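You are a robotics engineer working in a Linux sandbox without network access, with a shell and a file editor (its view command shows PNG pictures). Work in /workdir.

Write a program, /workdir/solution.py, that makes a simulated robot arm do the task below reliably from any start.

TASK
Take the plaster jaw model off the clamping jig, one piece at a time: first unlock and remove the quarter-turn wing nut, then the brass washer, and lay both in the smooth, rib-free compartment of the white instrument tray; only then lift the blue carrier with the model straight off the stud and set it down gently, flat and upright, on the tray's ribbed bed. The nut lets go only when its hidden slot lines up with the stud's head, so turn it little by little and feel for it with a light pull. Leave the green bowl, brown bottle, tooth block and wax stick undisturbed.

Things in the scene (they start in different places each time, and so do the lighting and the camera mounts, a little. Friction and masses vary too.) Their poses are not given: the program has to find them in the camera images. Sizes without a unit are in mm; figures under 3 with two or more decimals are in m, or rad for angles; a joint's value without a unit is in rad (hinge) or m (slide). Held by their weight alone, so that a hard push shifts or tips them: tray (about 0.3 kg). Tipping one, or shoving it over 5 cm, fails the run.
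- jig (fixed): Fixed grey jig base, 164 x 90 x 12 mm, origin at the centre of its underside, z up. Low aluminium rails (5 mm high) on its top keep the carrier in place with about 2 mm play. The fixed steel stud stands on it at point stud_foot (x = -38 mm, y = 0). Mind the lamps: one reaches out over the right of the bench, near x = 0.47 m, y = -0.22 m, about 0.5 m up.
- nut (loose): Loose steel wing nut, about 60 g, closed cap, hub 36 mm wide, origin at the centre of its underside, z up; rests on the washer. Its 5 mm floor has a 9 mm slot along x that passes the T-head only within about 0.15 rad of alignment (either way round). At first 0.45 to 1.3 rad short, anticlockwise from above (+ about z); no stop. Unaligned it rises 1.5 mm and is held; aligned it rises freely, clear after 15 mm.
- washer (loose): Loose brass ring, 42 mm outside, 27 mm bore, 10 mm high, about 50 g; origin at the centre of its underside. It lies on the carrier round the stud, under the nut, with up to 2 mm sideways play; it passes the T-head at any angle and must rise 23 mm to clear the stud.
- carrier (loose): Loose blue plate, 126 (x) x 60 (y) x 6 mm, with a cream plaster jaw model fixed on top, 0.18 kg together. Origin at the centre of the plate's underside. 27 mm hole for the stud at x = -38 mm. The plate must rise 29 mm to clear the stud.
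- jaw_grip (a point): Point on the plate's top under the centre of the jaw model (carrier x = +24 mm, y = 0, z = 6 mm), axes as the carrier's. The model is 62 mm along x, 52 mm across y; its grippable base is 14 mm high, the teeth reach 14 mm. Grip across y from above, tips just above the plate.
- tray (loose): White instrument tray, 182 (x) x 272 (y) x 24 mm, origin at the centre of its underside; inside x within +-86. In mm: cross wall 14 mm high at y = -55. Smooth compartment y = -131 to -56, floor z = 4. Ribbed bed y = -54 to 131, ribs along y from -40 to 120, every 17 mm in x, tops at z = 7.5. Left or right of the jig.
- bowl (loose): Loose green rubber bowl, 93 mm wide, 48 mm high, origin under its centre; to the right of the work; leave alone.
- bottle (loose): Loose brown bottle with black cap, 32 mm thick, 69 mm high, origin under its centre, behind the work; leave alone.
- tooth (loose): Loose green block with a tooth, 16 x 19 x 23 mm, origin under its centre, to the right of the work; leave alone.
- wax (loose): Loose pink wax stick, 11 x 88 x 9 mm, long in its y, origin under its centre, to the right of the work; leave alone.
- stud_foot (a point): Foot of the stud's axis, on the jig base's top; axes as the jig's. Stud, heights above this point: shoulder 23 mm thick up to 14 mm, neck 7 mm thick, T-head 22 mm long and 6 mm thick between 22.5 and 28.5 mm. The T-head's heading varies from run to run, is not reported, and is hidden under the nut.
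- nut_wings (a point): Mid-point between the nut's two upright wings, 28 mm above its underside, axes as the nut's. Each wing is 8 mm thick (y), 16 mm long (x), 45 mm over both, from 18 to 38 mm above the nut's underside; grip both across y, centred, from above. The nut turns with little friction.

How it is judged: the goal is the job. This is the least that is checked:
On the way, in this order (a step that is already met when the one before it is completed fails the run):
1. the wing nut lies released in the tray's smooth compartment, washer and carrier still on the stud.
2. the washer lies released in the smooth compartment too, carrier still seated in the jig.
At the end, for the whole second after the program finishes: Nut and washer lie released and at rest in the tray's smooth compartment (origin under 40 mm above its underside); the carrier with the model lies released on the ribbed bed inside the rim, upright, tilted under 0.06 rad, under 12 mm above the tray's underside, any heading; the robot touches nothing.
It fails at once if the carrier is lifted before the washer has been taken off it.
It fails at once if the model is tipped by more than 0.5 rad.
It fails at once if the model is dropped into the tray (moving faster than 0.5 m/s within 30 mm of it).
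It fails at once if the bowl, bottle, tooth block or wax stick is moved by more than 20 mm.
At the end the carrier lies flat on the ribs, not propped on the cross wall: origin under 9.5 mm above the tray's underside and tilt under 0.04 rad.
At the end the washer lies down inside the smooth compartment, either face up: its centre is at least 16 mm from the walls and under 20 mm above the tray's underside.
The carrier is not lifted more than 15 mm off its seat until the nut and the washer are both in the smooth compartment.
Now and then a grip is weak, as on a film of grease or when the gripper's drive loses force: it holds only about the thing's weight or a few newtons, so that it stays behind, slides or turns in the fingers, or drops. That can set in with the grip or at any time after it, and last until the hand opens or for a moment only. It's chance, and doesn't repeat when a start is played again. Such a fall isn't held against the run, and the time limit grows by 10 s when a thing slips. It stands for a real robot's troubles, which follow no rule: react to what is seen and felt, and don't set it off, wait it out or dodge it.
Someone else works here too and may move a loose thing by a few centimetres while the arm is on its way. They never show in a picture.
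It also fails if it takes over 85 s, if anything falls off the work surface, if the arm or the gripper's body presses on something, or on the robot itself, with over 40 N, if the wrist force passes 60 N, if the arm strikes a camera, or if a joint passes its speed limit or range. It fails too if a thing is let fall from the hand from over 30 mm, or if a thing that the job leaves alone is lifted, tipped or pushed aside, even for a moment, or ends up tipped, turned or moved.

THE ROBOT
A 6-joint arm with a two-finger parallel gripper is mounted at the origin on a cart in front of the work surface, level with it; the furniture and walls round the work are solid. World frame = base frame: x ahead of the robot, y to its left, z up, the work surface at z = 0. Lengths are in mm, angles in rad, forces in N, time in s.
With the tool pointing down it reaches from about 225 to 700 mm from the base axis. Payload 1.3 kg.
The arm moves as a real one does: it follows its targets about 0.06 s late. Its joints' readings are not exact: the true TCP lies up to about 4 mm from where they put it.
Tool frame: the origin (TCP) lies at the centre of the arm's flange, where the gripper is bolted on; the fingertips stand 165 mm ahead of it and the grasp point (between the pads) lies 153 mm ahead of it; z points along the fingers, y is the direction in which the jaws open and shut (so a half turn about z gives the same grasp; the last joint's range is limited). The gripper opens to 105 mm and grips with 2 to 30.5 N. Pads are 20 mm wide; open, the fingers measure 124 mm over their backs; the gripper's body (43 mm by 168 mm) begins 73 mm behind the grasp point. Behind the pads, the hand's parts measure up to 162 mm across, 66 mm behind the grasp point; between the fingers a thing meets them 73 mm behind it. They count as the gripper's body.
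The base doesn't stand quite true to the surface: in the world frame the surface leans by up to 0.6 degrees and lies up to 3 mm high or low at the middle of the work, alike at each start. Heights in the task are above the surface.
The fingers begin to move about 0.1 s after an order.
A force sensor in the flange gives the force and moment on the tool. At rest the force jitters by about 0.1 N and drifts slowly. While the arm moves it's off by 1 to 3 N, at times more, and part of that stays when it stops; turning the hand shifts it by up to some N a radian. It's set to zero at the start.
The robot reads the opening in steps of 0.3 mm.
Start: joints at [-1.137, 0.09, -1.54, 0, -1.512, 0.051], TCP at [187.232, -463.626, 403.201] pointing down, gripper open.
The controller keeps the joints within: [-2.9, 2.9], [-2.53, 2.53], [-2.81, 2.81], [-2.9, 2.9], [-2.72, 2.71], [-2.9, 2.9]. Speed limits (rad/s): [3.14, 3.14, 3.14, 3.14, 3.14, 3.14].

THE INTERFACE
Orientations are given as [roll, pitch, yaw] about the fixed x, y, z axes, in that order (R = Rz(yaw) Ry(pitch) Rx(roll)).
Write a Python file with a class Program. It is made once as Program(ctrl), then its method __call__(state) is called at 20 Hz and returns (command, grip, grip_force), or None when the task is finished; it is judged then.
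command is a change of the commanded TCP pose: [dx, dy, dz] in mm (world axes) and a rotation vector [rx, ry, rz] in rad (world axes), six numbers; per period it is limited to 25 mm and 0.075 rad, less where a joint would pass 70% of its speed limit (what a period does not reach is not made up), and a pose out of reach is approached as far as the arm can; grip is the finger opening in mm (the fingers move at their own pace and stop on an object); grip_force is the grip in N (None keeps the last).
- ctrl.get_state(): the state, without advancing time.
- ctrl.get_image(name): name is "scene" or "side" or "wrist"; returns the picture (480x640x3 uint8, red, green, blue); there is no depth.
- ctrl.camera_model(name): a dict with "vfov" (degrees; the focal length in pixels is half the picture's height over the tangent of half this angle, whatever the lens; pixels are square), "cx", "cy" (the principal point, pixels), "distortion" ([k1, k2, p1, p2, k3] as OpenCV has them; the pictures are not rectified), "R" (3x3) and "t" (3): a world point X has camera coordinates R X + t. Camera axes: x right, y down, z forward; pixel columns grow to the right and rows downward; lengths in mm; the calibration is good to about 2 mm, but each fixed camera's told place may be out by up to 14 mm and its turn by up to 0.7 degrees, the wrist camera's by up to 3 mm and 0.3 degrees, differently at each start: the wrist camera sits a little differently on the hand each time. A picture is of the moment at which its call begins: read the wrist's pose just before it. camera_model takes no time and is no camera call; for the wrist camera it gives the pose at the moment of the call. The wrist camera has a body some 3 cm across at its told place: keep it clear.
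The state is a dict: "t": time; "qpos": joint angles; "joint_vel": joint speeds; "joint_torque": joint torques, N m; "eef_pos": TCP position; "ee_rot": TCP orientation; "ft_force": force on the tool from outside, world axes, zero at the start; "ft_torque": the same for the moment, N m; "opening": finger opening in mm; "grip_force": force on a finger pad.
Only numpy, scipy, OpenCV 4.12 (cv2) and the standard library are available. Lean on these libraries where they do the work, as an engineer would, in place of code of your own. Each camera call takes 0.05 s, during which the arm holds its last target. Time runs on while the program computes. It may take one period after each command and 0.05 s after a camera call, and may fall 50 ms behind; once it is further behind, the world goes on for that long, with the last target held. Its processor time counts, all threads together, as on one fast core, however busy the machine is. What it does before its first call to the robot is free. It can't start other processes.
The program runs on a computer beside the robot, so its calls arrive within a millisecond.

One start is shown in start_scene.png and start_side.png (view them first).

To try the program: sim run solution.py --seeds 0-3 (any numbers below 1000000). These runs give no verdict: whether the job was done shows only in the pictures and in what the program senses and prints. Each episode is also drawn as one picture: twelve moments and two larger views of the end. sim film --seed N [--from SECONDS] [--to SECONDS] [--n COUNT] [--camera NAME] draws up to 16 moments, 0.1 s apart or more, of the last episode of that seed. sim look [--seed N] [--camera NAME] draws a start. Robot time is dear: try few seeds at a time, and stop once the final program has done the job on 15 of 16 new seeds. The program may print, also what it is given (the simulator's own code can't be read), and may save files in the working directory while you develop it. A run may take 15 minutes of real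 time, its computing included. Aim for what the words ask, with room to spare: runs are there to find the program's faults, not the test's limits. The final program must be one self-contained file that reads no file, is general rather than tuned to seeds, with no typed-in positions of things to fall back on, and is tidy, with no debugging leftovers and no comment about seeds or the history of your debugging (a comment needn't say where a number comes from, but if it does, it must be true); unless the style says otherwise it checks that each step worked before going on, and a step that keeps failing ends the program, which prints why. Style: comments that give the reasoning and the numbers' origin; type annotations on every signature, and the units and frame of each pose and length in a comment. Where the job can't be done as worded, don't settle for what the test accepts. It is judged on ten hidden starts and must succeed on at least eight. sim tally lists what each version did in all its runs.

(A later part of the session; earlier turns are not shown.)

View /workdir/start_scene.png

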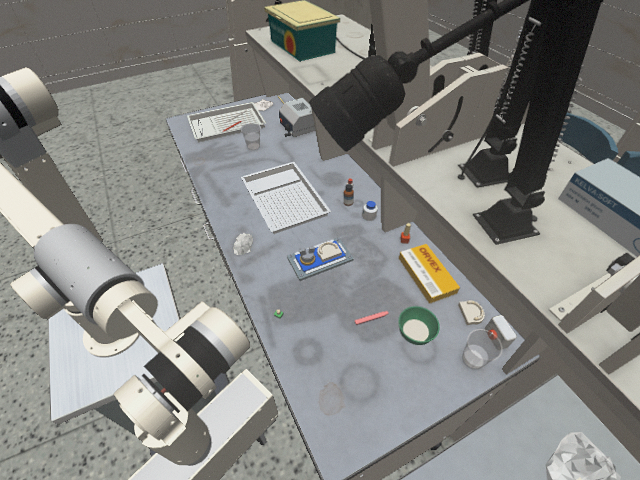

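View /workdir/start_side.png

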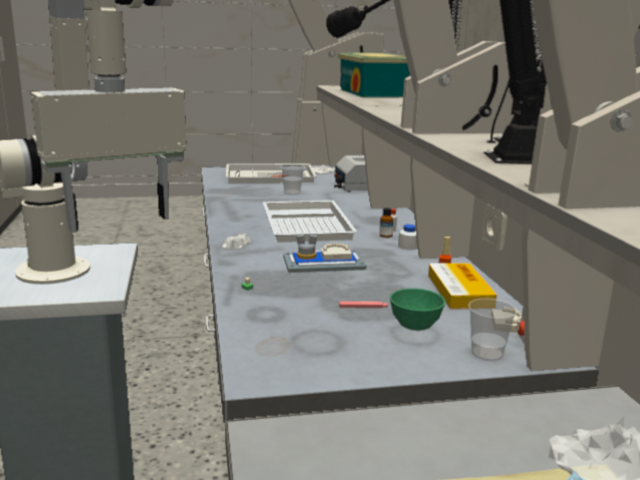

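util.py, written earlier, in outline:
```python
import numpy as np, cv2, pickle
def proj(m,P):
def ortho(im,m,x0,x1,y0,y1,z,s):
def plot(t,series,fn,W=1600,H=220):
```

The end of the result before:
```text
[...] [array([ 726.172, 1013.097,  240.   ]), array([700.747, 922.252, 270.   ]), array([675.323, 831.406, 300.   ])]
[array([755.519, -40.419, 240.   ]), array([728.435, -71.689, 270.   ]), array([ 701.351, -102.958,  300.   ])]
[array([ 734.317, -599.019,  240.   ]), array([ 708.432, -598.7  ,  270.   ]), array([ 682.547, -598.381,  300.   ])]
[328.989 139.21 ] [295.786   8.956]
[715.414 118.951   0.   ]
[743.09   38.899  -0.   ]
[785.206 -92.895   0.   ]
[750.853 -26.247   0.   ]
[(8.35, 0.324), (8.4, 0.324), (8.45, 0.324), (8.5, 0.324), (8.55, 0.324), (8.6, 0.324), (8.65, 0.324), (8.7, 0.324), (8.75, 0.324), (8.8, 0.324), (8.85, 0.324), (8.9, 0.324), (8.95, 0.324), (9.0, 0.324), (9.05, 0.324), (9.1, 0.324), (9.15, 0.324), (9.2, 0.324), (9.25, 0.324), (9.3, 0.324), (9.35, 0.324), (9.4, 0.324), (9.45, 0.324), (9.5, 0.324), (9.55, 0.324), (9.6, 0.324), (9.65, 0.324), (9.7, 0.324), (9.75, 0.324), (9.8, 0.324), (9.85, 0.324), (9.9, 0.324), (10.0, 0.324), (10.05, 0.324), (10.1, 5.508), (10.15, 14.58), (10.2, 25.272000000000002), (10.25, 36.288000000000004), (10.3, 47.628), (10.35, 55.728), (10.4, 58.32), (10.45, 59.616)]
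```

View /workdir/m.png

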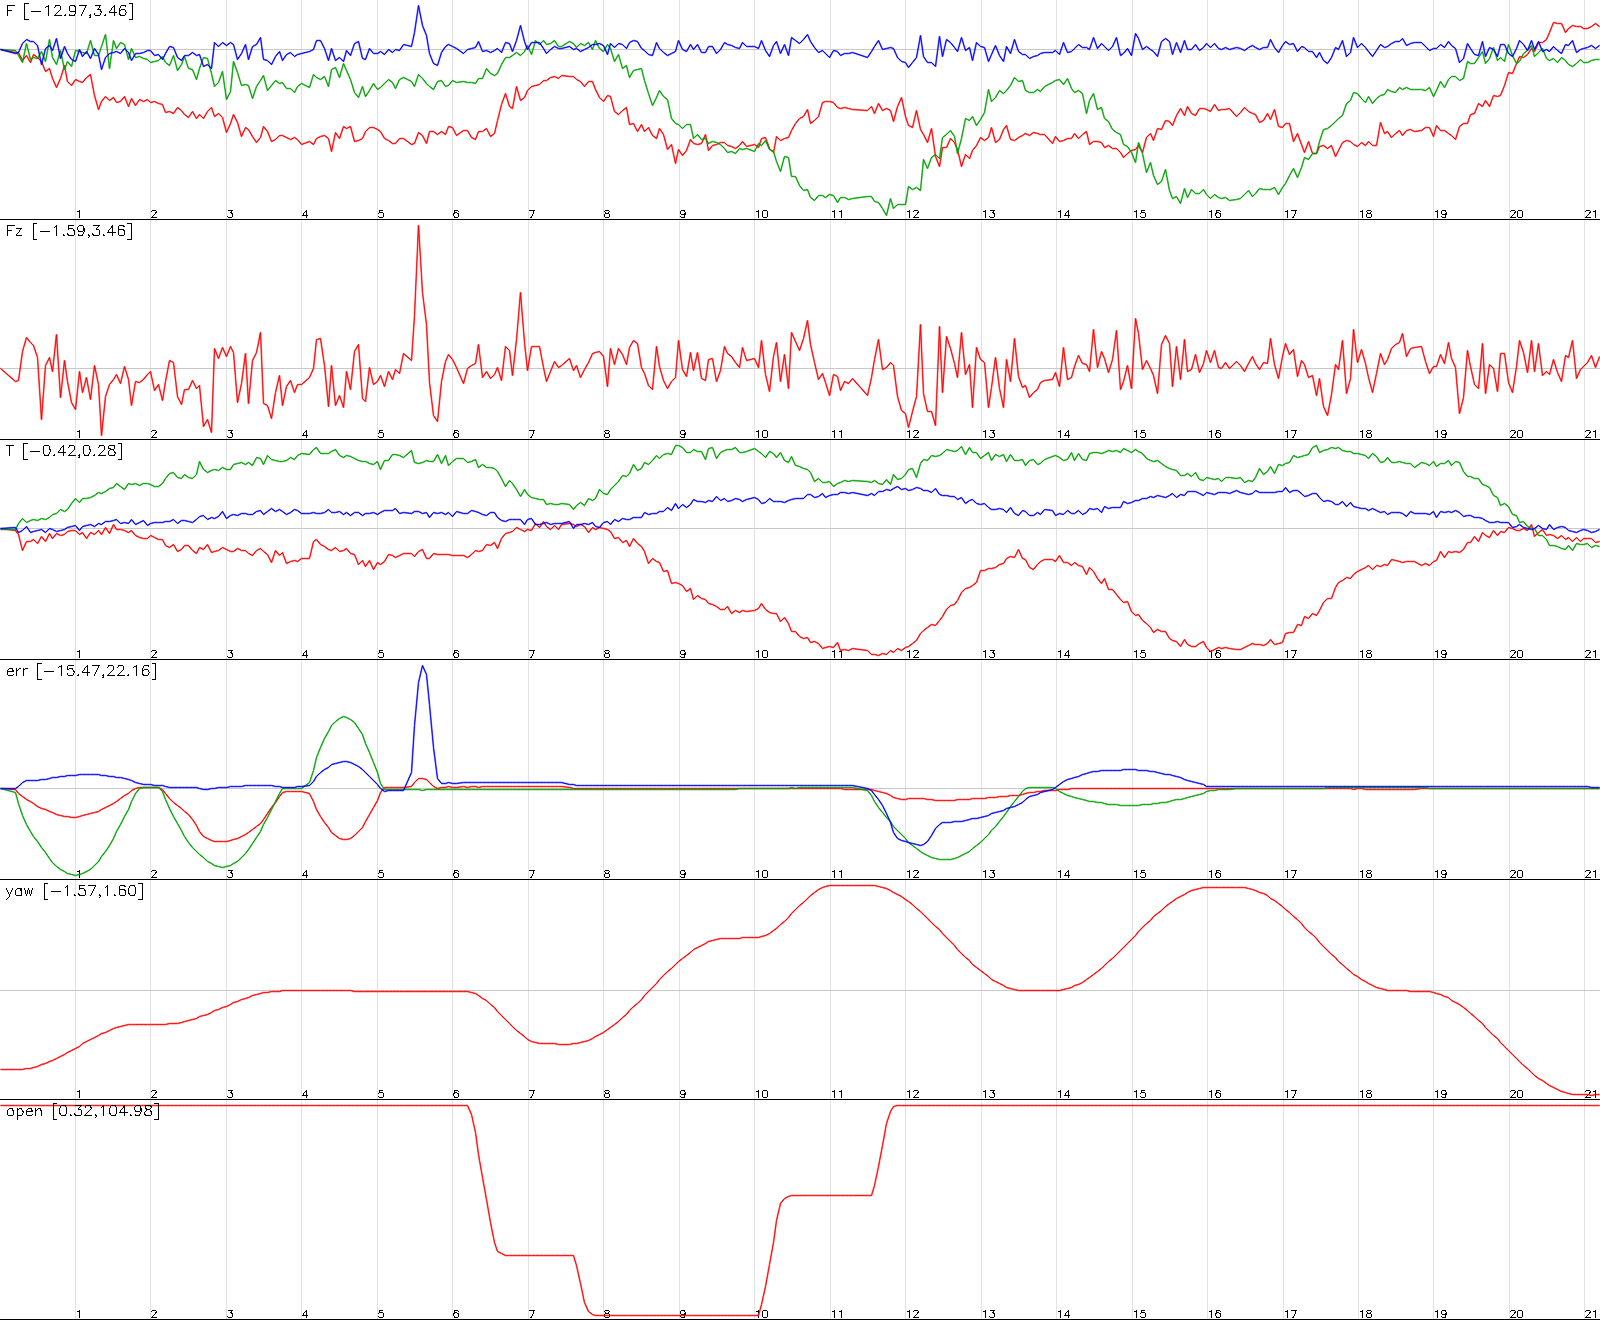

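```bash
cd /workdir; cat > vis.py <<'E'
"""Take a plaster jaw model off its clamping jig: wing nut, washer, then carrier.

Units are mm, rad, N and s throughout.  "World" is the robot's base frame.  The hand always
points straight down, so its pose is the world position of the fingertips' midpoint and a yaw
(the heading of the tool's x axis; the jaws close square to it).

Things are found by drawing a simple solid model as the camera would see it and correlating the
drawing with the picture.  Heights and the nut's release are found by touch.
"""
from __future__ import annotations

from dataclasses import dataclass, replace
from typing import Any, Callable, Generator, Optional, Sequence, TypeVar

import cv2
import numpy as np
from scipy.spatial.transform import Rotation

Array = np.ndarray
T = TypeVar("T")
Command = tuple[Array, float, float]        # pose change, finger opening (mm), grip force (N)
Steps = Generator[Command, None, T]         # a piece of the job: one command per control period

cv2.setNumThreads(1)                        # all threads' time counts, so more of them gain nothing

# ---------------------------------------------------------------------------------------------
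# Geometry from the task description.  Heights are in mm above the work surface.
# ---------------------------------------------------------------------------------------------
DT = 0.05                   # control period, s
FINGER_LENGTH = 165.0       # flange to fingertips, mm
CARRIER_SEAT = 12.0         # top of the jig base
WASHER_SEAT = 18.0          # + 6 mm plate
NUT_SEAT = 28.0             # + 10 mm washer
HUB_HEIGHT = 18.0           # nut's underside to the foot of its wings, mm
TRAY_FLOOR = 4.0
RIB_TOP = 7.5
STUD_X = -38.0              # stud hole along the carrier's x, mm
MODEL_X = 24.0              # jaw model's centre along the carrier's x, mm
SMOOTH_Y = -93.5            # middle of the smooth compartment (-131 to -56), tray frame, mm
BED_Y = 40.0                # middle of the ribs (-40 to 120), tray frame, mm


def turn(yaw: float) -> Array:
    """Rotation matrix (3x3) for `yaw` rad about z."""
    c, s = np.cos(yaw), np.sin(yaw)
    return np.array([[c, -s, 0.0], [s, c, 0.0], [0.0, 0.0, 1.0]])


def wrap(angle: float, period: float = 2 * np.pi) -> float:
    """`angle` (rad) brought within half a `period` of zero."""
    return (angle + period / 2) % period - period / 2


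def at_height(point: Array, z: float) -> Array:
    """`point` (world, mm) moved vertically to height `z`."""
    return np.array([point[0], point[1], z])


@dataclass(frozen=True)
class Pose:
    """A thing's pose.  Its axes are the world's turned by `roll` about z, then by `tilt` about
    y, then by `yaw` about z; for an upright thing only the yaw is used."""
    pos: Array              # origin, world, mm
    yaw: float = 0.0        # rad
    tilt: float = 0.0       # rad
    roll: float = 0.0       # rad
    score: float = 0.0      # how well the picture agreed, 0 to 1

    def axes(self) -> Array:
        """Rotation (3x3) from the thing's frame to the world."""
        c, s = np.cos(self.tilt), np.sin(self.tilt)
        return turn(self.yaw) @ np.array([[c, 0, s], [0, 1, 0], [-s, 0, c]]) @ turn(self.roll)

    def to_world(self, x: float, y: float, z: float = 0.0) -> Array:
        """World position (mm) of a point given in the thing's frame (mm)."""
        return self.pos + self.axes() @ np.array([x, y, z])

    def to_local(self, point: Array) -> Array:
        """A world point (mm) in the thing's frame (mm)."""
        return (point - self.pos) @ self.axes()


# ---------------------------------------------------------------------------------------------
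# Solid models.  A face's tone is the value it is expected to have in the model's colour channel.
# ---------------------------------------------------------------------------------------------
Face = tuple[Array, Array, float, float]    # corners (mm), outward normal, tone if level / upright


def box(x0: float, x1: float, y0: float, y1: float) -> Array:
    """Anticlockwise outline (mm) of a rectangle."""
    return np.array([[x0, y0], [x1, y0], [x1, y1], [x0, y1]], float)


def disc(radius: float, x: float = 0.0, y: float = 0.0) -> Array:
    """Anticlockwise outline (mm) of a circle about (x, y)."""
    angle = np.arange(20) * np.pi / 10
    return np.c_[x + radius * np.cos(angle), y + radius * np.sin(angle)]


def prism(outline: Array, z0: float, z1: float, level: float, upright: float,
          top: Optional[Array] = None) -> list[Face]:
    """Faces of `outline` drawn up from z0 to z1 (thing's frame, mm), narrowing to `top`."""
    low = np.c_[outline, np.full(len(outline), z0)]
    high = np.c_[outline if top is None else top, np.full(len(outline), z1)]
    faces = [(low, np.array([0.0, 0.0, -1.0]), level, upright)]
    for i in range(len(outline)):
        normal = np.cross(low[i] - low[i - 1], high[i] - low[i])
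        faces.append((np.array([low[i - 1], low[i], high[i], high[i - 1]]),
                      normal / np.linalg.norm(normal), level, upright))
    return faces + [(high, np.array([0.0, 0.0, 1.0]), level, upright)]


def brightness(rgb: Array) -> Array:
    """Log of the strongest colour: a contrast in it does not depend on the lamps' strength."""
    return np.log(np.maximum(np.maximum(rgb[..., 0], rgb[..., 1]), rgb[..., 2]) + 8.0)


def blueness(rgb: Array) -> Array:
    """0 for grey and cream under any of the lamps' tints, 1 for the carrier's blue."""
    red, blue = rgb[..., 0], rgb[..., 2]
    return np.clip(((blue - red) / (blue + red + 20.0) - 0.10) / 0.2, 0.0, 1.0)


def brassiness(rgb: Array) -> Array:
    """0 for grey, cream, pink, green and blue, 1 for brass."""
    yellow, blue = np.minimum(rgb[..., 0], rgb[..., 1]), rgb[..., 2]
    return np.clip(((yellow - blue) / (yellow + blue + 20.0) - 0.10) / 0.1, 0.0, 1.0)


class Model:
    """What a thing looks like: faces listed from the bottom up, on a plain background."""

    def __init__(self, name: str, faces: list[Face], channel: Callable[[Array], Array],
                 background: float, contrast: float, plane: float, pixel: float) -> None:
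        self.name = name
        self.channel = channel
        self.background = background
        self.contrast = contrast    # band-passed amplitude that counts as a full edge
        self.plane = plane          # height of its main edges above its origin, mm
        self.pixel = pixel          # grid of the fine match, mm
        self.corners = np.vstack([f[0] for f in faces])             # thing's frame, mm
        self.starts = np.cumsum([0] + [len(f[0]) for f in faces])
        self.normals = np.array([f[1] for f in faces])
        self.level = np.array([f[2] for f in faces])
        self.upright = np.array([f[3] for f in faces])
        self.radius = float(np.hypot(*self.corners[:, :2].T).max())  # mm


def make_tray() -> Model:
    """The bench is lit from above, so walls look dark and level faces bright."""
    wall = -0.6
    faces = prism(box(-91, 91, -136, 136), 0, TRAY_FLOOR, 0, wall)
    for x in np.arange(-4, 5) * 17.0:
        faces += prism(box(x - 2.5, x + 2.5, -40, 120), TRAY_FLOOR, RIB_TOP, 0, -0.3,
                       top=box(x - 1.2, x + 1.2, -40, 120))
    faces += prism(box(-86, 86, -56, -54), TRAY_FLOOR, 14, 0, wall)
    rim = [prism(box(*limits), TRAY_FLOOR, 24, 0, wall) for limits in (
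        (-86, 86, -136, -131), (-86, 86, 131, 136), (-91, -86, -131, 131), (86, 91, -131, 131))]
    faces += [face for side in rim for face in side[:-1]]
    faces += [prism(box(*limits), 0, 24, 0, wall)[-1] for limits in (
        (-91, 91, -136, -131), (-91, 91, 131, 136), (-91, -86, -136, 136), (86, 91, -136, 136))]
    return Model("tray", faces, brightness, -0.35, 0.05, plane=18.0, pixel=1.3)


def make_nut() -> Model:
    """Hub and two wings; the pictures show the wings' edges rounded by about 2 mm."""
    side = -0.6
    faces = prism(disc(18), 0, HUB_HEIGHT, 0, side)
    for x in (-14.5, 14.5):
        wing = np.array([[x - 6, -4], [x + 6, -4], [x + 8, -2], [x + 8, 2],
                         [x + 6, 4], [x - 6, 4], [x - 8, 2], [x - 8, -2]])
        faces += prism(wing, HUB_HEIGHT, 36, 0, side)
        faces += prism(wing, 36, 38, 0, side, top=(wing - [x, 0]) * [0.8, 0.55] + [x, 0])[1:]
    return Model("nut", faces, brightness, -0.05, 0.07, plane=HUB_HEIGHT, pixel=0.5)


def make_washer() -> Model:
    """A ring of wedges, so that the bore stays open."""
    outer, inner = disc(21), disc(13.5)
    faces = []
    for i in range(len(outer)):
        faces += prism(np.array([inner[i - 1], outer[i - 1], outer[i], inner[i]]), 0, 10, 1, 1)
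    return Model("washer", faces, brassiness, 0.0, 0.15, plane=7.0, pixel=0.6)


def make_carrier() -> Model:
    """The blue plate, less the stud hole and the D-shaped model (flat side towards -y)."""
    arch = np.linspace(0, np.pi, 11)
    model = np.vstack([np.c_[MODEL_X + 31 * np.cos(arch), -2 + 28 * np.sin(arch)],
                       [[MODEL_X - 29, -26], [MODEL_X + 29, -26]]])
    faces = prism(box(-63, 63, -30, 30), 0, 6, 1, 1)
    faces += prism(disc(13.5, STUD_X), 5, 6, 0, 0)[-1:] + prism(model, 6, 20, 0, 0)
    return Model("carrier", faces, blueness, 0.0, 0.15, plane=6.0, pixel=0.7)


TRAY, NUT, WASHER, CARRIER = make_tray(), make_nut(), make_washer(), make_carrier()


# ---------------------------------------------------------------------------------------------
# Finding a model in a picture
# ---------------------------------------------------------------------------------------------
class View:
    """One picture with its camera.  Matching is done on a level plane, onto which both the
    picture and the model are projected from the camera's centre; that removes the lens
    distortion and makes a shift of the thing a plain shift of its drawing."""

    def __init__(self, image: Array, camera: dict[str, Any], shift: Array) -> None:
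        """`shift` (world, mm) corrects the camera's told place."""
        self.image = image
        self.rotation = np.asarray(camera["R"])
        self.centre = -self.rotation.T @ np.asarray(camera["t"]) + shift    # world, mm
        focal = image.shape[0] / 2 / np.tan(np.radians(camera["vfov"]) / 2)
        self.matrix = np.array([[focal, 0, camera["cx"]], [0, focal, camera["cy"]], [0, 0, 1]])
        self.distortion = np.asarray(camera["distortion"], float)
        self.free = np.full(image.shape[:2], 255, np.uint8)                 # 0 where hidden

    def hide(self, points: Array) -> None:
        """Ignore the part of the picture covered by the hull of `points` (world, mm)."""
        pixels, _ = cv2.projectPoints((points - self.centre) @ self.rotation.T, np.zeros(3),
                                      np.zeros(3), self.matrix, self.distortion)
        cv2.fillConvexPoly(self.free, cv2.convexHull(pixels.astype(np.int32)), 0)

    def flatten(self, middle: Array, half: int, pixel: float) -> tuple[Array, Array]:
        """The picture and its usable part on the level plane through `middle` (world, mm):
        2 * half + 1 cells of `pixel` mm each way, columns along x and rows along y."""
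        first = middle - [half * pixel, half * pixel, 0.0] - self.centre
        cell_to_ray = self.rotation @ np.c_[[pixel, 0, 0], [0, pixel, 0], first]
        maps = cv2.initUndistortRectifyMap(self.matrix, self.distortion, np.linalg.inv(cell_to_ray),
                                           np.eye(3), (2 * half + 1,) * 2, cv2.CV_32FC1)
        # Smooth first where a cell covers several pixels, or thin lines would alias.
        pixels_per_cell = pixel * self.matrix[0, 0] / np.linalg.norm(middle - self.centre)
        image = self.image
        if pixels_per_cell > 1.5:
            image = cv2.GaussianBlur(image, (0, 0), 0.4 * pixels_per_cell)
        rgb = cv2.remap(image, *maps, cv2.INTER_LINEAR, borderMode=cv2.BORDER_REPLICATE)
        usable = cv2.erode(cv2.remap(self.free, *maps, cv2.INTER_NEAREST), np.ones((5, 5)))
        return rgb.astype(np.float32), (usable > 0).astype(np.float32)

    def draw(self, model: Model, pose: Pose, middle: Array, half: int, pixel: float) -> Array:
        """The model at `pose` on the same grid as `flatten`, drawn twice as fine and shrunk."""
        axes = pose.axes()
        rays = model.corners @ axes.T + pose.pos - self.centre
        flat = self.centre[:2] + rays[:, :2] * (middle[2] - self.centre[2]) / rays[:, 2:]
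        points = np.round((((flat - middle[:2]) / pixel + half) * 2 + 0.5) * 16).astype(np.int32)
        normals = model.normals @ axes.T
        tones = model.upright + (model.level - model.upright) * np.clip(normals[:, 2], 0, 1)
        facing = np.flatnonzero((normals * rays[model.starts[:-1]]).sum(axis=1) < 0)
        if pose.to_local(self.centre)[2] < model.plane:     # seen from below: top parts first
            facing = facing[::-1]
        canvas = np.full((4 * half + 2,) * 2, model.background, np.float32)
        for i in facing:
            cv2.fillConvexPoly(canvas, points[model.starts[i]:model.starts[i + 1]],
                               float(tones[i]), shift=4)
        return cv2.resize(canvas, (2 * half + 1,) * 2, interpolation=cv2.INTER_AREA)

    def match(self, model: Model, guesses: Sequence[Pose], reach: float,
              pixel: float) -> list[Pose]:
        """Slide each guess up to `reach` mm along x and y to where it fits best.  The guesses
        share one position and differ in their angles."""
        middle = guesses[0].pos + [0.0, 0.0, model.plane]
        size = model.radius + (22.0 if any(g.tilt for g in guesses) else 12.0)
        half, slide = int(size / pixel) + 4, int(reach / pixel) + 1
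        rgb, usable = self.flatten(middle, half + slide, pixel)
        seen = edges(model.channel(rgb), model.contrast) * usable
        found = []
        for guess in guesses:
            drawn = edges(self.draw(model, guess, middle, half, pixel), model.contrast)
            energy = drawn * drawn
            fit = cv2.matchTemplate(seen, drawn, cv2.TM_CCORR)
            _, best, _, (col, row) = cv2.minMaxLoc(fit)
            cell = np.array([col + vertex(fit[row], col), row + vertex(fit[:, col], row)])
            # Judge by the visible part, but let no sliver of the thing pass for all of it.
            visible = (energy * usable[row:row + len(drawn), col:col + len(drawn)]).sum()
            score = float(best / max(visible, 0.6 * energy.sum()))
            found.append(replace(guess, pos=guess.pos + np.r_[(cell - slide) * pixel, 0.0],
                                 score=score))
        return found

    def refine(self, model: Model, pose: Pose, pixel: float) -> Pose:
        """Polish position and yaw, redrawing so that the perspective fits the new place."""
        step = 1.5 * pixel / model.radius       # rad; moves the outline by 1.5 cells
        for _ in range(4):
            yaws = [0.0] if model is WASHER else [-step, 0.0, step]
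            tries = self.match(model, [replace(pose, yaw=pose.yaw + y) for y in yaws],
                               6 * pixel, pixel)
            scores = np.array([t.score for t in tries])
            best = int(scores.argmax())
            pose = replace(tries[best], yaw=tries[best].yaw + step * vertex(scores, best))
            if best == len(tries) // 2:
                break
        return pose

    def locate(self, model: Model, guesses: Sequence[Pose], reach: float,
               pixel: Optional[float] = None) -> Pose:
        """The best pose within `reach` mm of the guesses: a coarse search, then the three best
        candidates are polished on a grid of `pixel` mm."""
        pixel = pixel or model.pixel
        rough = sorted(self.match(model, guesses, reach, 2 * pixel), key=lambda p: -p.score)
        keep = [p for p in rough[:3] if p.score >= 0.8 * rough[0].score] or rough[:1]
        return max((self.refine(model, p, pixel) for p in keep), key=lambda p: p.score)


def edges(channel: Array, contrast: float) -> Array:
    """Band-pass and saturate: shading drops out and no one strong edge outvotes the rest."""
    return np.tanh((cv2.GaussianBlur(channel, (0, 0), 0.9)
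                    - cv2.GaussianBlur(channel, (0, 0), 2.4)) / contrast)


def vertex(values: Array, peak: int) -> float:
    """Offset (in samples) of the top of the parabola through a peak and its neighbours."""
    if not 0 < peak < len(values) - 1:
        return 0.0
    before, here, after = values[peak - 1:peak + 2]
    return float(0.5 * (after - before) / max(2 * here - before - after, 1e-9))


def headings(pose: Pose, span: float, step: float) -> list[Pose]:
    """`pose` with its yaw varied over +-`span` rad in steps of about `step` rad."""
    count = max(1, round(2 * span / step))
    return [replace(pose, yaw=pose.yaw + span * (2 * i + 1 - count) / count) for i in range(count)]
E
cat > t1.py <<'E'
from util import *
from vis import *
import time
def hand(v,st):
    R=Rotation.from_euler('xyz',st['ee_rot']).as_matrix(); o=st['opening']/2
    for s in (-1,1):
        P=np.array([[x,s*y,z] for x in (-12,12) for y,z in ((o-2,167),(o+9,167),(o-2,100),(o+16,100))])
        v.hide(P@R.T+st['eef_pos'])
    v.free[374:]=0
def show(v,model,p,px=None):
    px=px or model.pixel; mid=p.pos+[0,0,model.plane]; h=int((model.radius+15)/px)
    rgb,u=v.flatten(mid,h,px); d=v.draw(model,p,mid,h,px)
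    a=edges(model.channel(rgb),model.contrast)*u; b=edges(d,model.contrast)
    o=np.dstack([a,b,b])*120+128
    return np.vstack([cv2.resize(np.clip(rgb[...,::-1]*1.3*(.6+.4*u[...,None]),0,255),(240,240)),cv2.resize(o,(240,240))]).astype(np.uint8)
def P(p): return f'{p.pos} yaw {p.yaw:.3f} s {p.score:.2f}'
if __name__=='__main__':
  rows=[]
  for f in ['d/p1_-45.pkl','d/p1_238.pkl']:
    ims,log=pickle.load(open(f,'rb')); out=[]
    v=View(ims[0][1],ims[0][2],np.zeros(3))
    t=time.process_time()
    c=v.locate(CARRIER,headings(Pose(np.array([500.,0,12])),np.pi,.2),520,2.); t1=time.process_time()
    tr=v.locate(TRAY,headings(Pose(np.array([500.,0,0])),np.pi,.1),520,2.5)
    print('scene',P(c),P(tr),t1-t,time.process_time()-t1); out+=[show(v,CARRIER,c,2.),show(v,TRAY,tr,2.5)]
    print(' flip',P(v.refine(TRAY,replace(tr,yaw=tr.yaw+np.pi),2.5)))
    for i in (4,5,6,7,8):
        v=View(ims[i][1],ims[i][2],np.zeros(3)); hand(v,ims[i][3]); t=time.process_time()
        c2=v.locate(CARRIER,headings(c,.15,.06),50); t1=time.process_time()
        n=v.locate(NUT,headings(Pose(c2.to_world(-38,0,16)),np.pi/2,.2),8)
        print(P(c2),'|',c2.to_world(-38,0,16),P(n),round(t1-t,3),round(time.process_time()-t1,3)); out+=[show(v,NUT,n)]
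    out+=[show(v,CARRIER,c2)]
    for i in (11,12,13,14):
        v=View(ims[i][1],ims[i][2],np.zeros(3)); hand(v,ims[i][3]); t=time.process_time()
        t2=v.locate(TRAY,headings(tr,.3,.05),70); print('tray',P(t2),time.process_time()-t,' flip',P(v.locate(TRAY,headings(replace(tr,yaw=tr.yaw+np.pi),.3,.05),70))); out.append(show(v,TRAY,t2))
    rows+=[np.hstack(out[:6]),np.hstack(out[6:])]
  cv2.imwrite('m.png',np.vstack(rows))
E
python3 t1.py
```

View /workdir/m.png

```text
scene [557.497 -37.648  12.   ] yaw -0.295 s 0.62 [567.83  284.539   0.   ] yaw -3.134 s 0.40 0.057582395000000064 0.11651066899999996
 flip [570.123 287.05    0.   ] yaw 0.032 s 0.25
[551.786 -45.528  12.   ] yaw -0.274 s 0.69 | [515.201 -35.254  28.   ] [514.035 -35.19   28.   ] yaw -0.457 s 0.50 0.058 0.023
[551.875 -45.723  12.   ] yaw -0.271 s 0.69 | [515.265 -35.54   28.   ] [514.01  -35.483  28.   ] yaw -0.450 s 0.56 0.061 0.024
[552.214 -43.535  12.   ] yaw -0.276 s 0.73 | [515.647 -33.196  28.   ] [514.621 -32.678  28.   ] yaw -0.483 s 0.65 0.064 0.021
[553.238 -47.644  12.   ] yaw -0.272 s 0.71 | [516.635 -37.434  28.   ] [516.229 -37.839  28.   ] yaw -0.467 s 0.44 0.065 0.025
[555.603 -47.712  12.   ] yaw -0.271 s 0.72 | [518.987 -37.553  28.   ] [518.701 -37.759  28.   ] yaw -0.500 s 0.46 0.06 0.019
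tray [559.345 268.407   0.   ] yaw -3.086 s 0.42 0.09945307699999995  flip [559.333 268.273   0.   ] yaw 0.054 s 0.30
tray [561.195 267.345   0.   ] yaw -3.083 s 0.41 0.10623482099999992  flip [560.961 270.66    0.   ] yaw 0.058 s 0.38
tray [560.118 267.858   0.   ] yaw -3.076 s 0.45 0.04565693499999979  flip [560.478 268.096   0.   ] yaw 0.072 s 0.34
tray [560.762 271.242   0.   ] yaw -3.079 s 0.51 0.09933377700000001  flip [560.669 272.377   0.   ] yaw 0.068 s 0.40
scene [547.852 256.382  12.   ] yaw 0.277 s 0.56 [556.844 -25.187   0.   ] yaw -3.167 s 0.47 0.06530623000000002 0.12265909499999994
 flip [557.922 -25.499   0.   ] yaw -0.008 s 0.30
[538.58  256.098  12.   ] yaw 0.284 s 0.67 | [502.105 245.441  28.   ] [501.35  245.556  28.   ] yaw -0.444 s 0.42 0.017 0.023
[538.679 256.082  12.   ] yaw 0.285 s 0.68 | [502.209 245.408  28.   ] [501.447 245.523  28.   ] yaw -0.434 s 0.49 0.018 0.028
[540.562 256.858  12.   ] yaw 0.282 s 0.69 | [504.061 246.29   28.   ] [503.826 246.558  28.   ] yaw -0.475 s 0.54 0.018 0.019
[537.636 254.017  12.   ] yaw 0.286 s 0.64 | [501.179 243.298  28.   ] [501.458 242.818  28.   ] yaw -0.460 s 0.42 0.061 0.023
[538.378 251.908  12.   ] yaw 0.285 s 0.62 | [501.905 241.241  28.   ] [502.115 240.945  28.   ] yaw -0.505 s 0.46 0.017 0.018
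tray [540.983 -22.642   0.   ] yaw -3.139 s 0.29 0.08643386599999969  flip [563.146 -23.42    0.   ] yaw -0.003 s 0.17
tray [547.003 -25.39    0.   ] yaw -3.144 s 0.39 0.08661080599999993  flip [546.93  -23.672   0.   ] yaw -0.010 s 0.30
tray [549.217 -25.355   0.   ] yaw -3.151 s 0.23 0.058848264999999955  flip [549.501 -24.487   0.   ] yaw 0.001 s 0.17
tray [551.775 -21.781   0.   ] yaw -3.149 s 0.37 0.048279077000000115  flip [551.507 -19.806   0.   ] yaw 0.002 s 0.28
```

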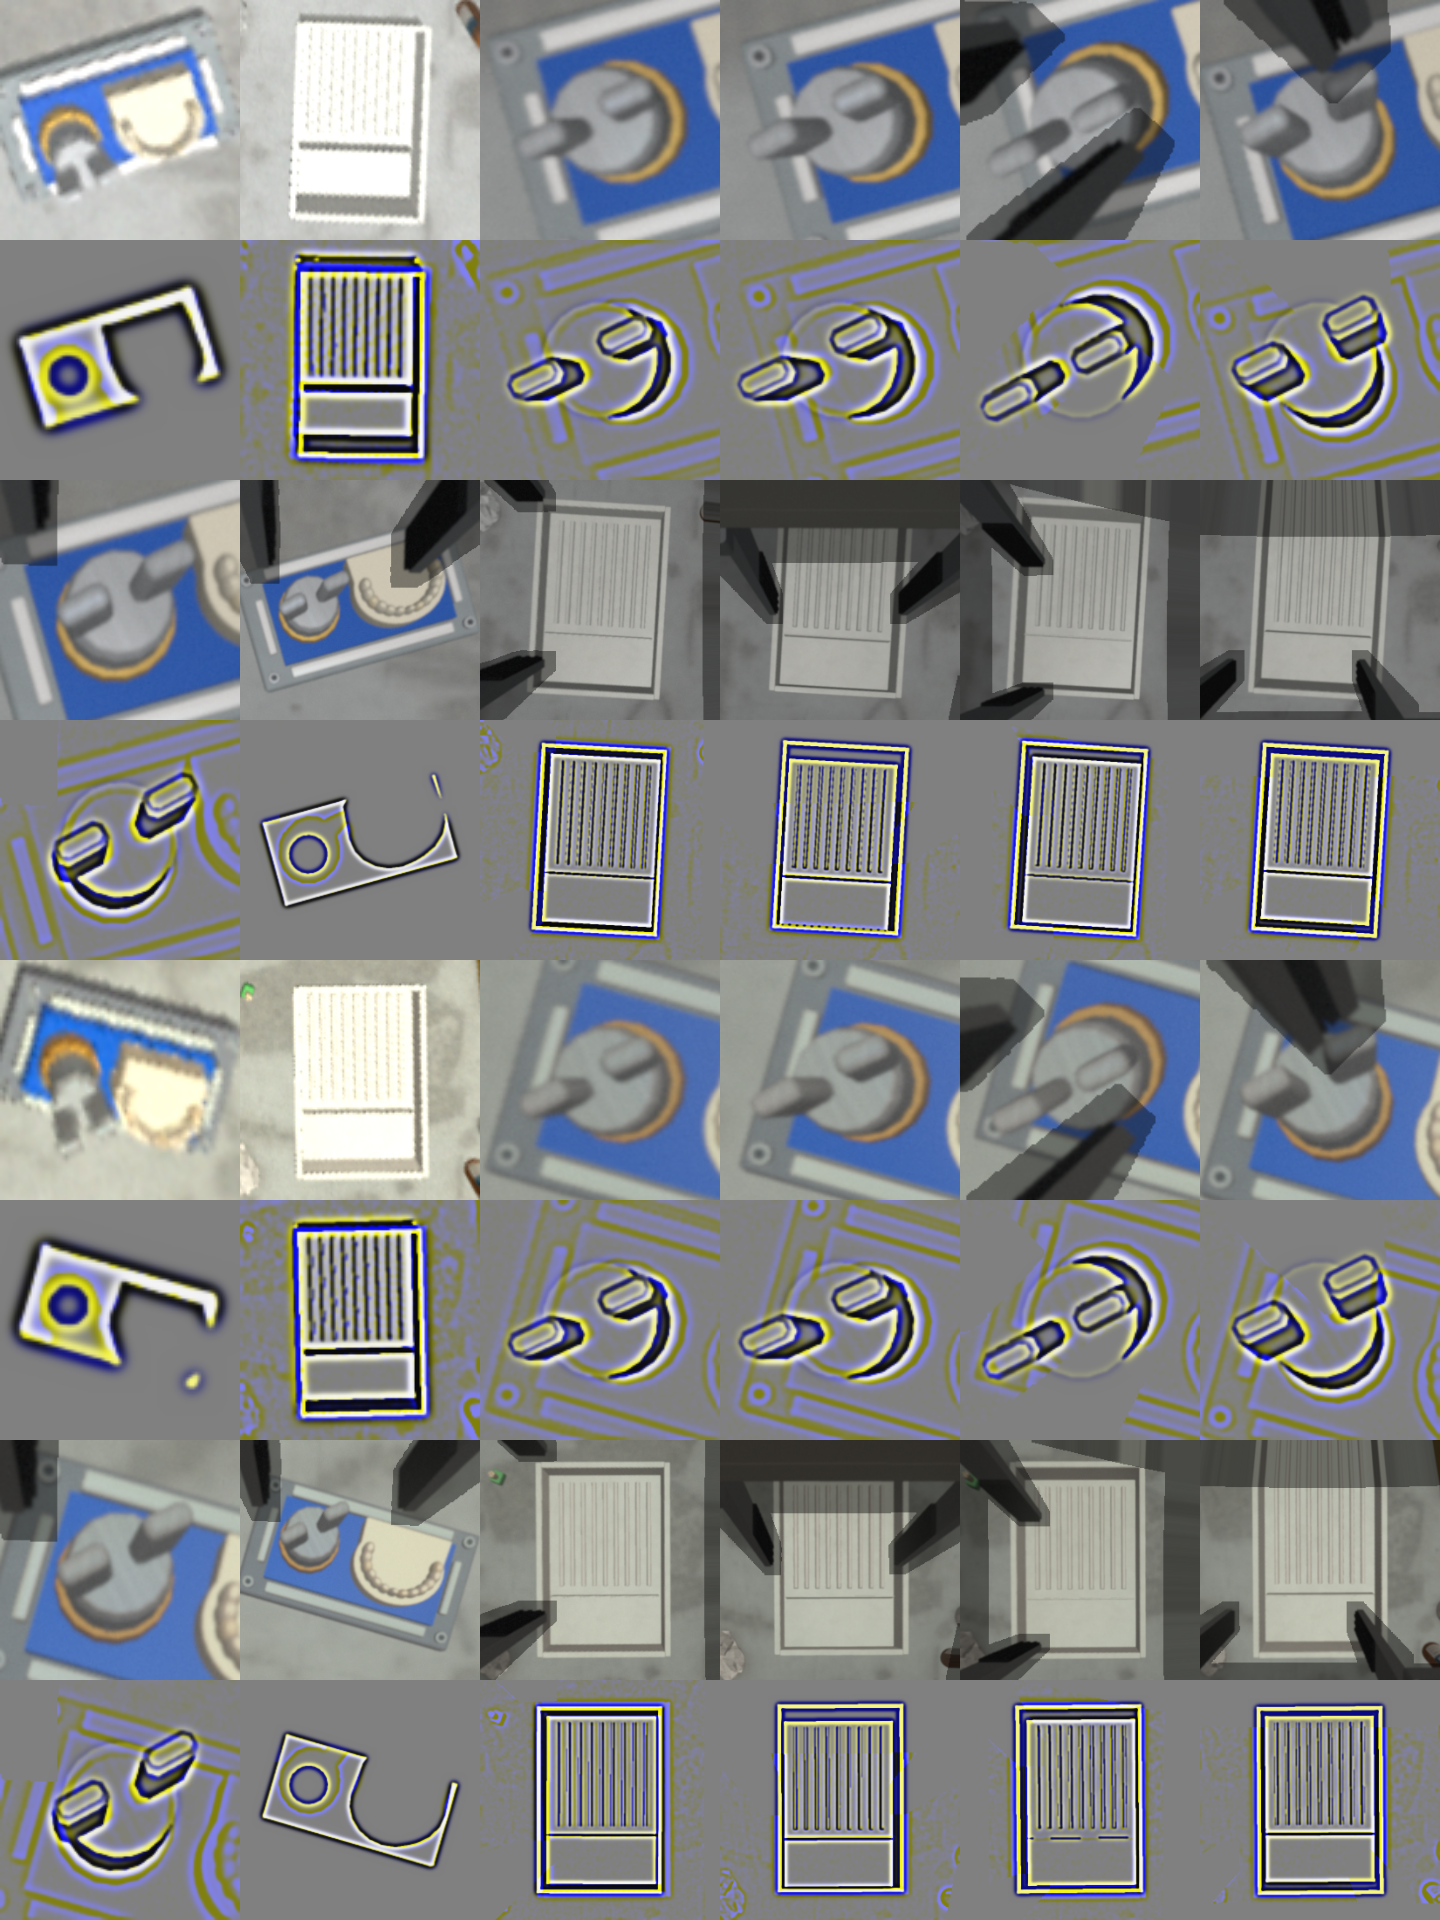

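```bash
cd /workdir; python3 -c "
from t1 import *
S=[];o=[]
for f,p in [('d/p1_-45.pkl',Pose(np.array([560.,268,0]),-3.08)),('d/p1_238.pkl',Pose(np.array([549.,-24,0]),-3.145))]:
  ims,log=pickle.load(open(f,'rb'))
  for i in (12,13):
    n,im,m,st=ims[i]; v=View(im,m,np.zeros(3))
    xs=np.arange(-110,110,.25)
    Pw=np.array([[p.to_world(x,y,6) for x in xs] for y in np.arange(-30,30,2.)])
    uv=proj(m,Pw).astype(np.float32); a=brightness(cv2.remap(im,uv[...,0],uv[...,1],cv2.INTER_LINEAR).astype(float)).mean(0)
    b=np.array([[p.to_world(x,y,0) for x in xs] for y in np.arange(-30,30,2.)])
    mid=p.pos+[0,0,6]; d=v.draw(TRAY,p,mid,400,.4); q=((Pw[...,:2]-mid[:2])/.4+400).astype(np.float32)
    b=cv2.remap(d,q[...,0],q[...,1],cv2.INTER_LINEAR).mean(0)
    S.append((str(p.to_local(v.centre)),np.c_[a-np.median(a),b]))
plot(xs/10,S,'m.png')
"
```

View /workdir/m.png

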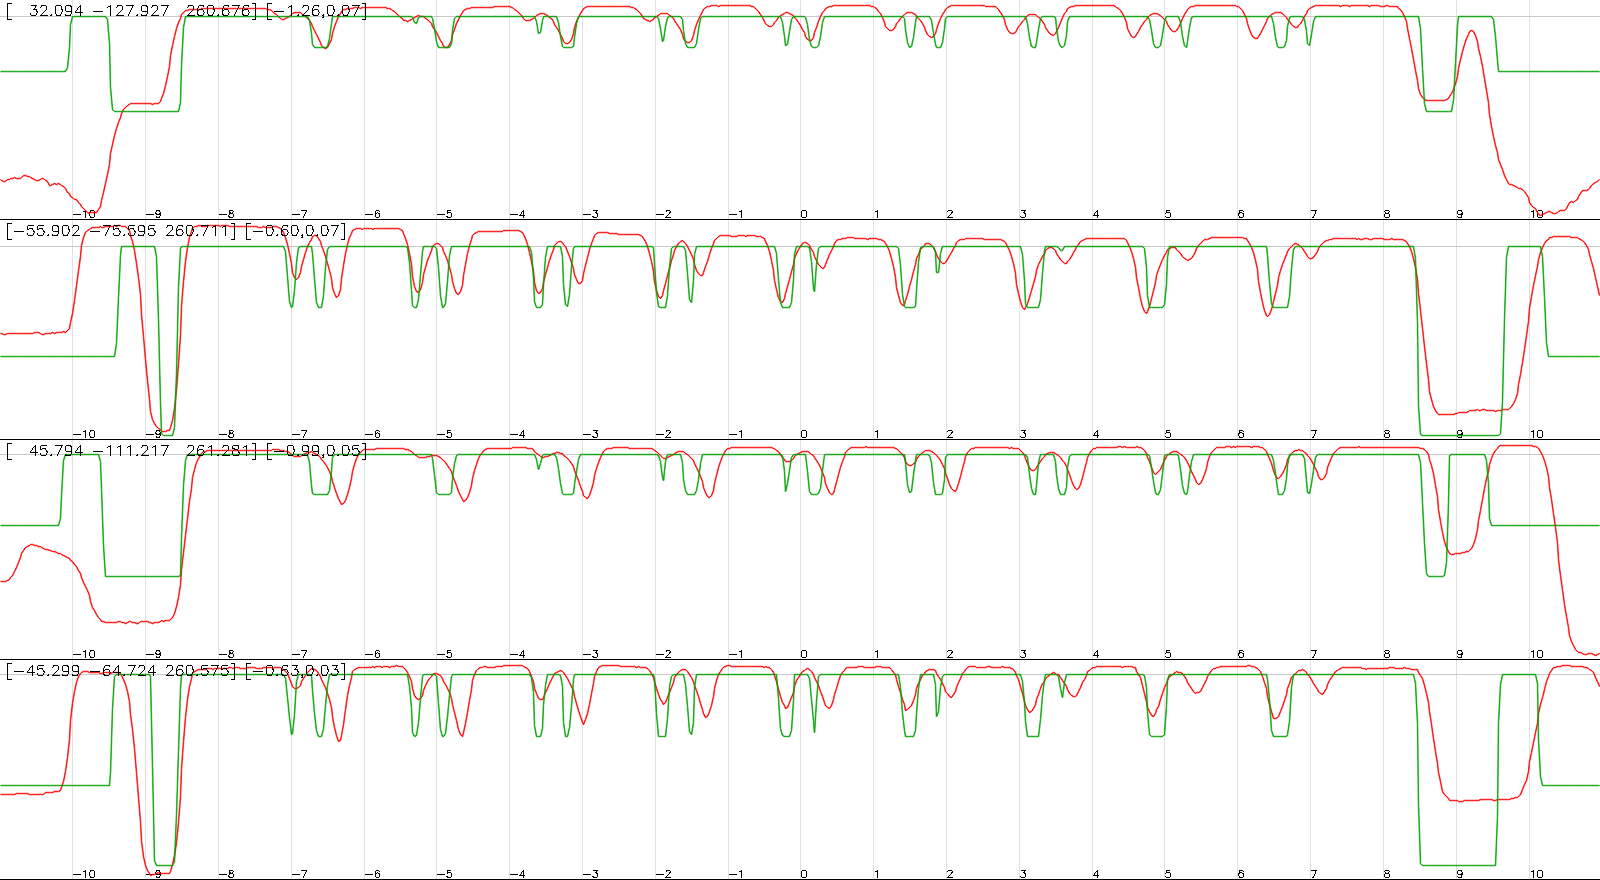

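```bash
cd /workdir; python3 - <<'E'
import re
s=open('vis.py').read()
a=s.index('def make_tray'); b=s.index('def make_nut')
s=s[:a]+'''def make_tray(fl=3.5,lip=8.,cw=1.,rt=-.2,bg=-.35) -> Model:
    """The bench is lit from above, so walls look dark and level faces bright.  The flare of the
    walls and the widths of lip and ribs were measured in wrist pictures."""
    wall = -0.6
    floor = box(-86, 86, -131, 131)
    mouth = floor + fl * np.sign(floor)
    brim = mouth + lip * np.sign(floor)
    faces = prism(floor + 5 * np.sign(floor), 0, 24, 0, wall, top=brim)[:-1]
    faces += prism(mouth, 23, 24, 0, wall)[-1:]
    for x in np.arange(-4, 5) * 17.0:
        faces += prism(box(x - 3.5, x + 3.5, -40, 120), TRAY_FLOOR, RIB_TOP, 0, rt,
                       top=box(x - 1.8, x + 1.8, -40, 120))
    faces += prism(box(-86, 86, -55-cw, -55+cw), TRAY_FLOOR, 14, 0, wall)
    # An outline taken clockwise gives faces that look inwards.
    faces += prism(floor[::-1], TRAY_FLOOR, 24, 0, wall, top=mouth[::-1])[1:-1]
    for i in range(4):
        faces += prism(np.array([mouth[i - 1], brim[i - 1], brim[i], mouth[i]]), 23, 24, 0, 0)[-1:]
    return Model("tray", faces, brightness, bg, 0.05, plane=18.0, pixel=1.3)


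'''+s[b:]
open('vis.py','w').write(s)
E
cat > t2.py <<'E'
from t1 import *
V=[]
for f,p in [('d/p1_-45.pkl',Pose(np.array([560.,268,0]),-3.08)),('d/p1_238.pkl',Pose(np.array([549.,-24,0]),-3.145))]:
  ims,log=pickle.load(open(f,'rb'))
  for i in (11,12,13,14):
    v=View(ims[i][1],ims[i][2],np.zeros(3)); hand(v,ims[i][3]); V.append((v,p))
def ev(**k):
    M=make_tray(**k); s=[v.refine(M,p,1.).score for v,p in V]; print(k,np.mean(s).round(3),np.array(s))
for fl in (2,3,4,5):
  for lip in (6,7,8,9): ev(fl=fl,lip=lip)
for cw in (.5,1,1.5,2): ev(cw=cw)
E
python3 t2.py
```

```text
{'fl': 2, 'lip': 6} 0.673 [0.713 0.706 0.737 0.805 0.524 0.681 0.562 0.655]
{'fl': 2, 'lip': 7} 0.731 [0.779 0.767 0.806 0.865 0.578 0.735 0.613 0.705]
{'fl': 2, 'lip': 8} 0.796 [0.85  0.814 0.866 0.929 0.654 0.794 0.69  0.771]
{'fl': 2, 'lip': 9} 0.827 [0.876 0.799 0.871 0.945 0.722 0.818 0.763 0.82 ]
{'fl': 3, 'lip': 6} 0.773 [0.81  0.772 0.811 0.886 0.661 0.782 0.7   0.759]
{'fl': 3, 'lip': 7} 0.838 [0.879 0.815 0.876 0.948 0.738 0.843 0.777 0.825]
{'fl': 3, 'lip': 8} 0.873 [0.869 0.808 0.895 0.966 0.81  0.894 0.855 0.889]
{'fl': 3, 'lip': 9} 0.852 [0.83  0.764 0.84  0.914 0.822 0.879 0.87  0.895]
{'fl': 4, 'lip': 6} 0.809 [0.817 0.773 0.816 0.88  0.739 0.842 0.785 0.82 ]
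{'fl': 4, 'lip': 7} 0.846 [0.815 0.784 0.832 0.894 0.809 0.891 0.861 0.884]
{'fl': 4, 'lip': 8} 0.828 [0.779 0.742 0.78  0.844 0.825 0.879 0.88  0.893]
{'fl': 4, 'lip': 9} 0.758 [0.699 0.674 0.7   0.764 0.763 0.813 0.821 0.83 ]
{'fl': 5, 'lip': 6} 0.769 [0.725 0.722 0.744 0.802 0.732 0.824 0.788 0.813]
{'fl': 5, 'lip': 7} 0.747 [0.687 0.677 0.69  0.745 0.745 0.809 0.804 0.819]
{'fl': 5, 'lip': 8} 0.683 [0.61  0.611 0.638 0.671 0.686 0.744 0.747 0.757]
{'fl': 5, 'lip': 9} 0.609 [0.535 0.558 0.573 0.608 0.598 0.673 0.656 0.674]
{'cw': 0.5} 0.869 [0.843 0.77  0.857 0.928 0.851 0.901 0.886 0.917]
{'cw': 1} 0.868 [0.842 0.788 0.853 0.919 0.844 0.903 0.89  0.909]
{'cw': 1.5} 0.859 [0.834 0.791 0.847 0.897 0.832 0.888 0.891 0.892]
{'cw': 2} 0.846 [0.822 0.774 0.838 0.872 0.818 0.865 0.891 0.886]
```

```bash
cd /workdir; sed -i 's/def make_tray(fl=3.5,lip=8.,cw=1.,rt=-.2,bg=-.35)/def make_tray()/; s/floor + fl \*/floor + 3.2 */; s/mouth + lip \*/mouth + 8.0 */; s/RIB_TOP, 0, rt,/RIB_TOP, 0, -0.2,/; s/-55-cw, -55+cw/-56, -54/; s/brightness, bg, 0.05/brightness, -0.35, 0.05/' vis.py; python3 t1.py | grep -A1 -E "scene|tray"; python3 -c "
from util import *
from scipy.optimize import least_squares
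ims,log=pickle.load(open('d/p1_-45.pkl','rb'))
q=np.array([l[0]['qpos'] for l in log]);p=np.array([l[0]['eef_pos'] for l in log])
r=np.hypot(p[:,0],p[:,1]);a=q[:,1];b=q[:,1]-q[:,2]
A=np.c_[np.ones(len(a)),np.sin(a),np.cos(a),np.sin(b),np.cos(b)]
for y in (r,p[:,2]):
  c=np.linalg.lstsq(A,y,rcond=None)[0];print(c,np.abs(A@c-y).max())
"
```

```text
scene [557.497 -37.648  12.   ] yaw -0.295 s 0.62 [566.83  283.305   0.   ] yaw -3.107 s 0.81 0.112629969 0.08267897300000004
 flip [566.869 283.526   0.   ] yaw 0.036 s 0.62
--
tray [558.51 268.02   0.  ] yaw -3.083 s 0.94 0.03338361600000006  flip [558.516 267.911   0.   ] yaw 0.059 s 0.83
tray [561.655 266.395   0.   ] yaw -3.081 s 0.82 0.03333388600000009  flip [561.633 266.506   0.   ] yaw 0.061 s 0.66
tray [559.403 267.789   0.   ] yaw -3.084 s 0.94 0.03508387700000015  flip [559.42  267.862   0.   ] yaw 0.058 s 0.79
tray [560.95 270.1    0.  ] yaw -3.083 s 0.95 0.033029516000000037  flip [560.989 269.584   0.   ] yaw 0.059 s 0.83
scene [547.852 256.382  12.   ] yaw 0.277 s 0.56 [556.484 -25.604   0.   ] yaw -3.157 s 0.95 0.06358555899999985 0.11262301699999999
 flip [556.557 -25.874   0.   ] yaw -0.016 s 0.78
--
tray [547.054 -22.91    0.   ] yaw -3.147 s 0.87 0.05185158000000012  flip [547.062 -23.131   0.   ] yaw -0.005 s 0.79
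tray [547.853 -26.777   0.   ] yaw -3.145 s 0.88 0.0509877190000001  flip [547.861 -26.512   0.   ] yaw -0.002 s 0.71
tray [547.924 -23.711   0.   ] yaw -3.144 s 0.90 0.04921147800000014  flip [547.973 -23.725   0.   ] yaw -0.001 s 0.75
tray [551.786 -22.561   0.   ] yaw -3.145 s 0.93 0.10079152699999971  flip [551.8   -22.726   0.   ] yaw -0.004 s 0.82
[  8.815 327.696  -2.739 465.026   0.345] 2.006965960231014
[103.232  -0.006 328.707   0.477 470.386] 0.024560740194658592
```

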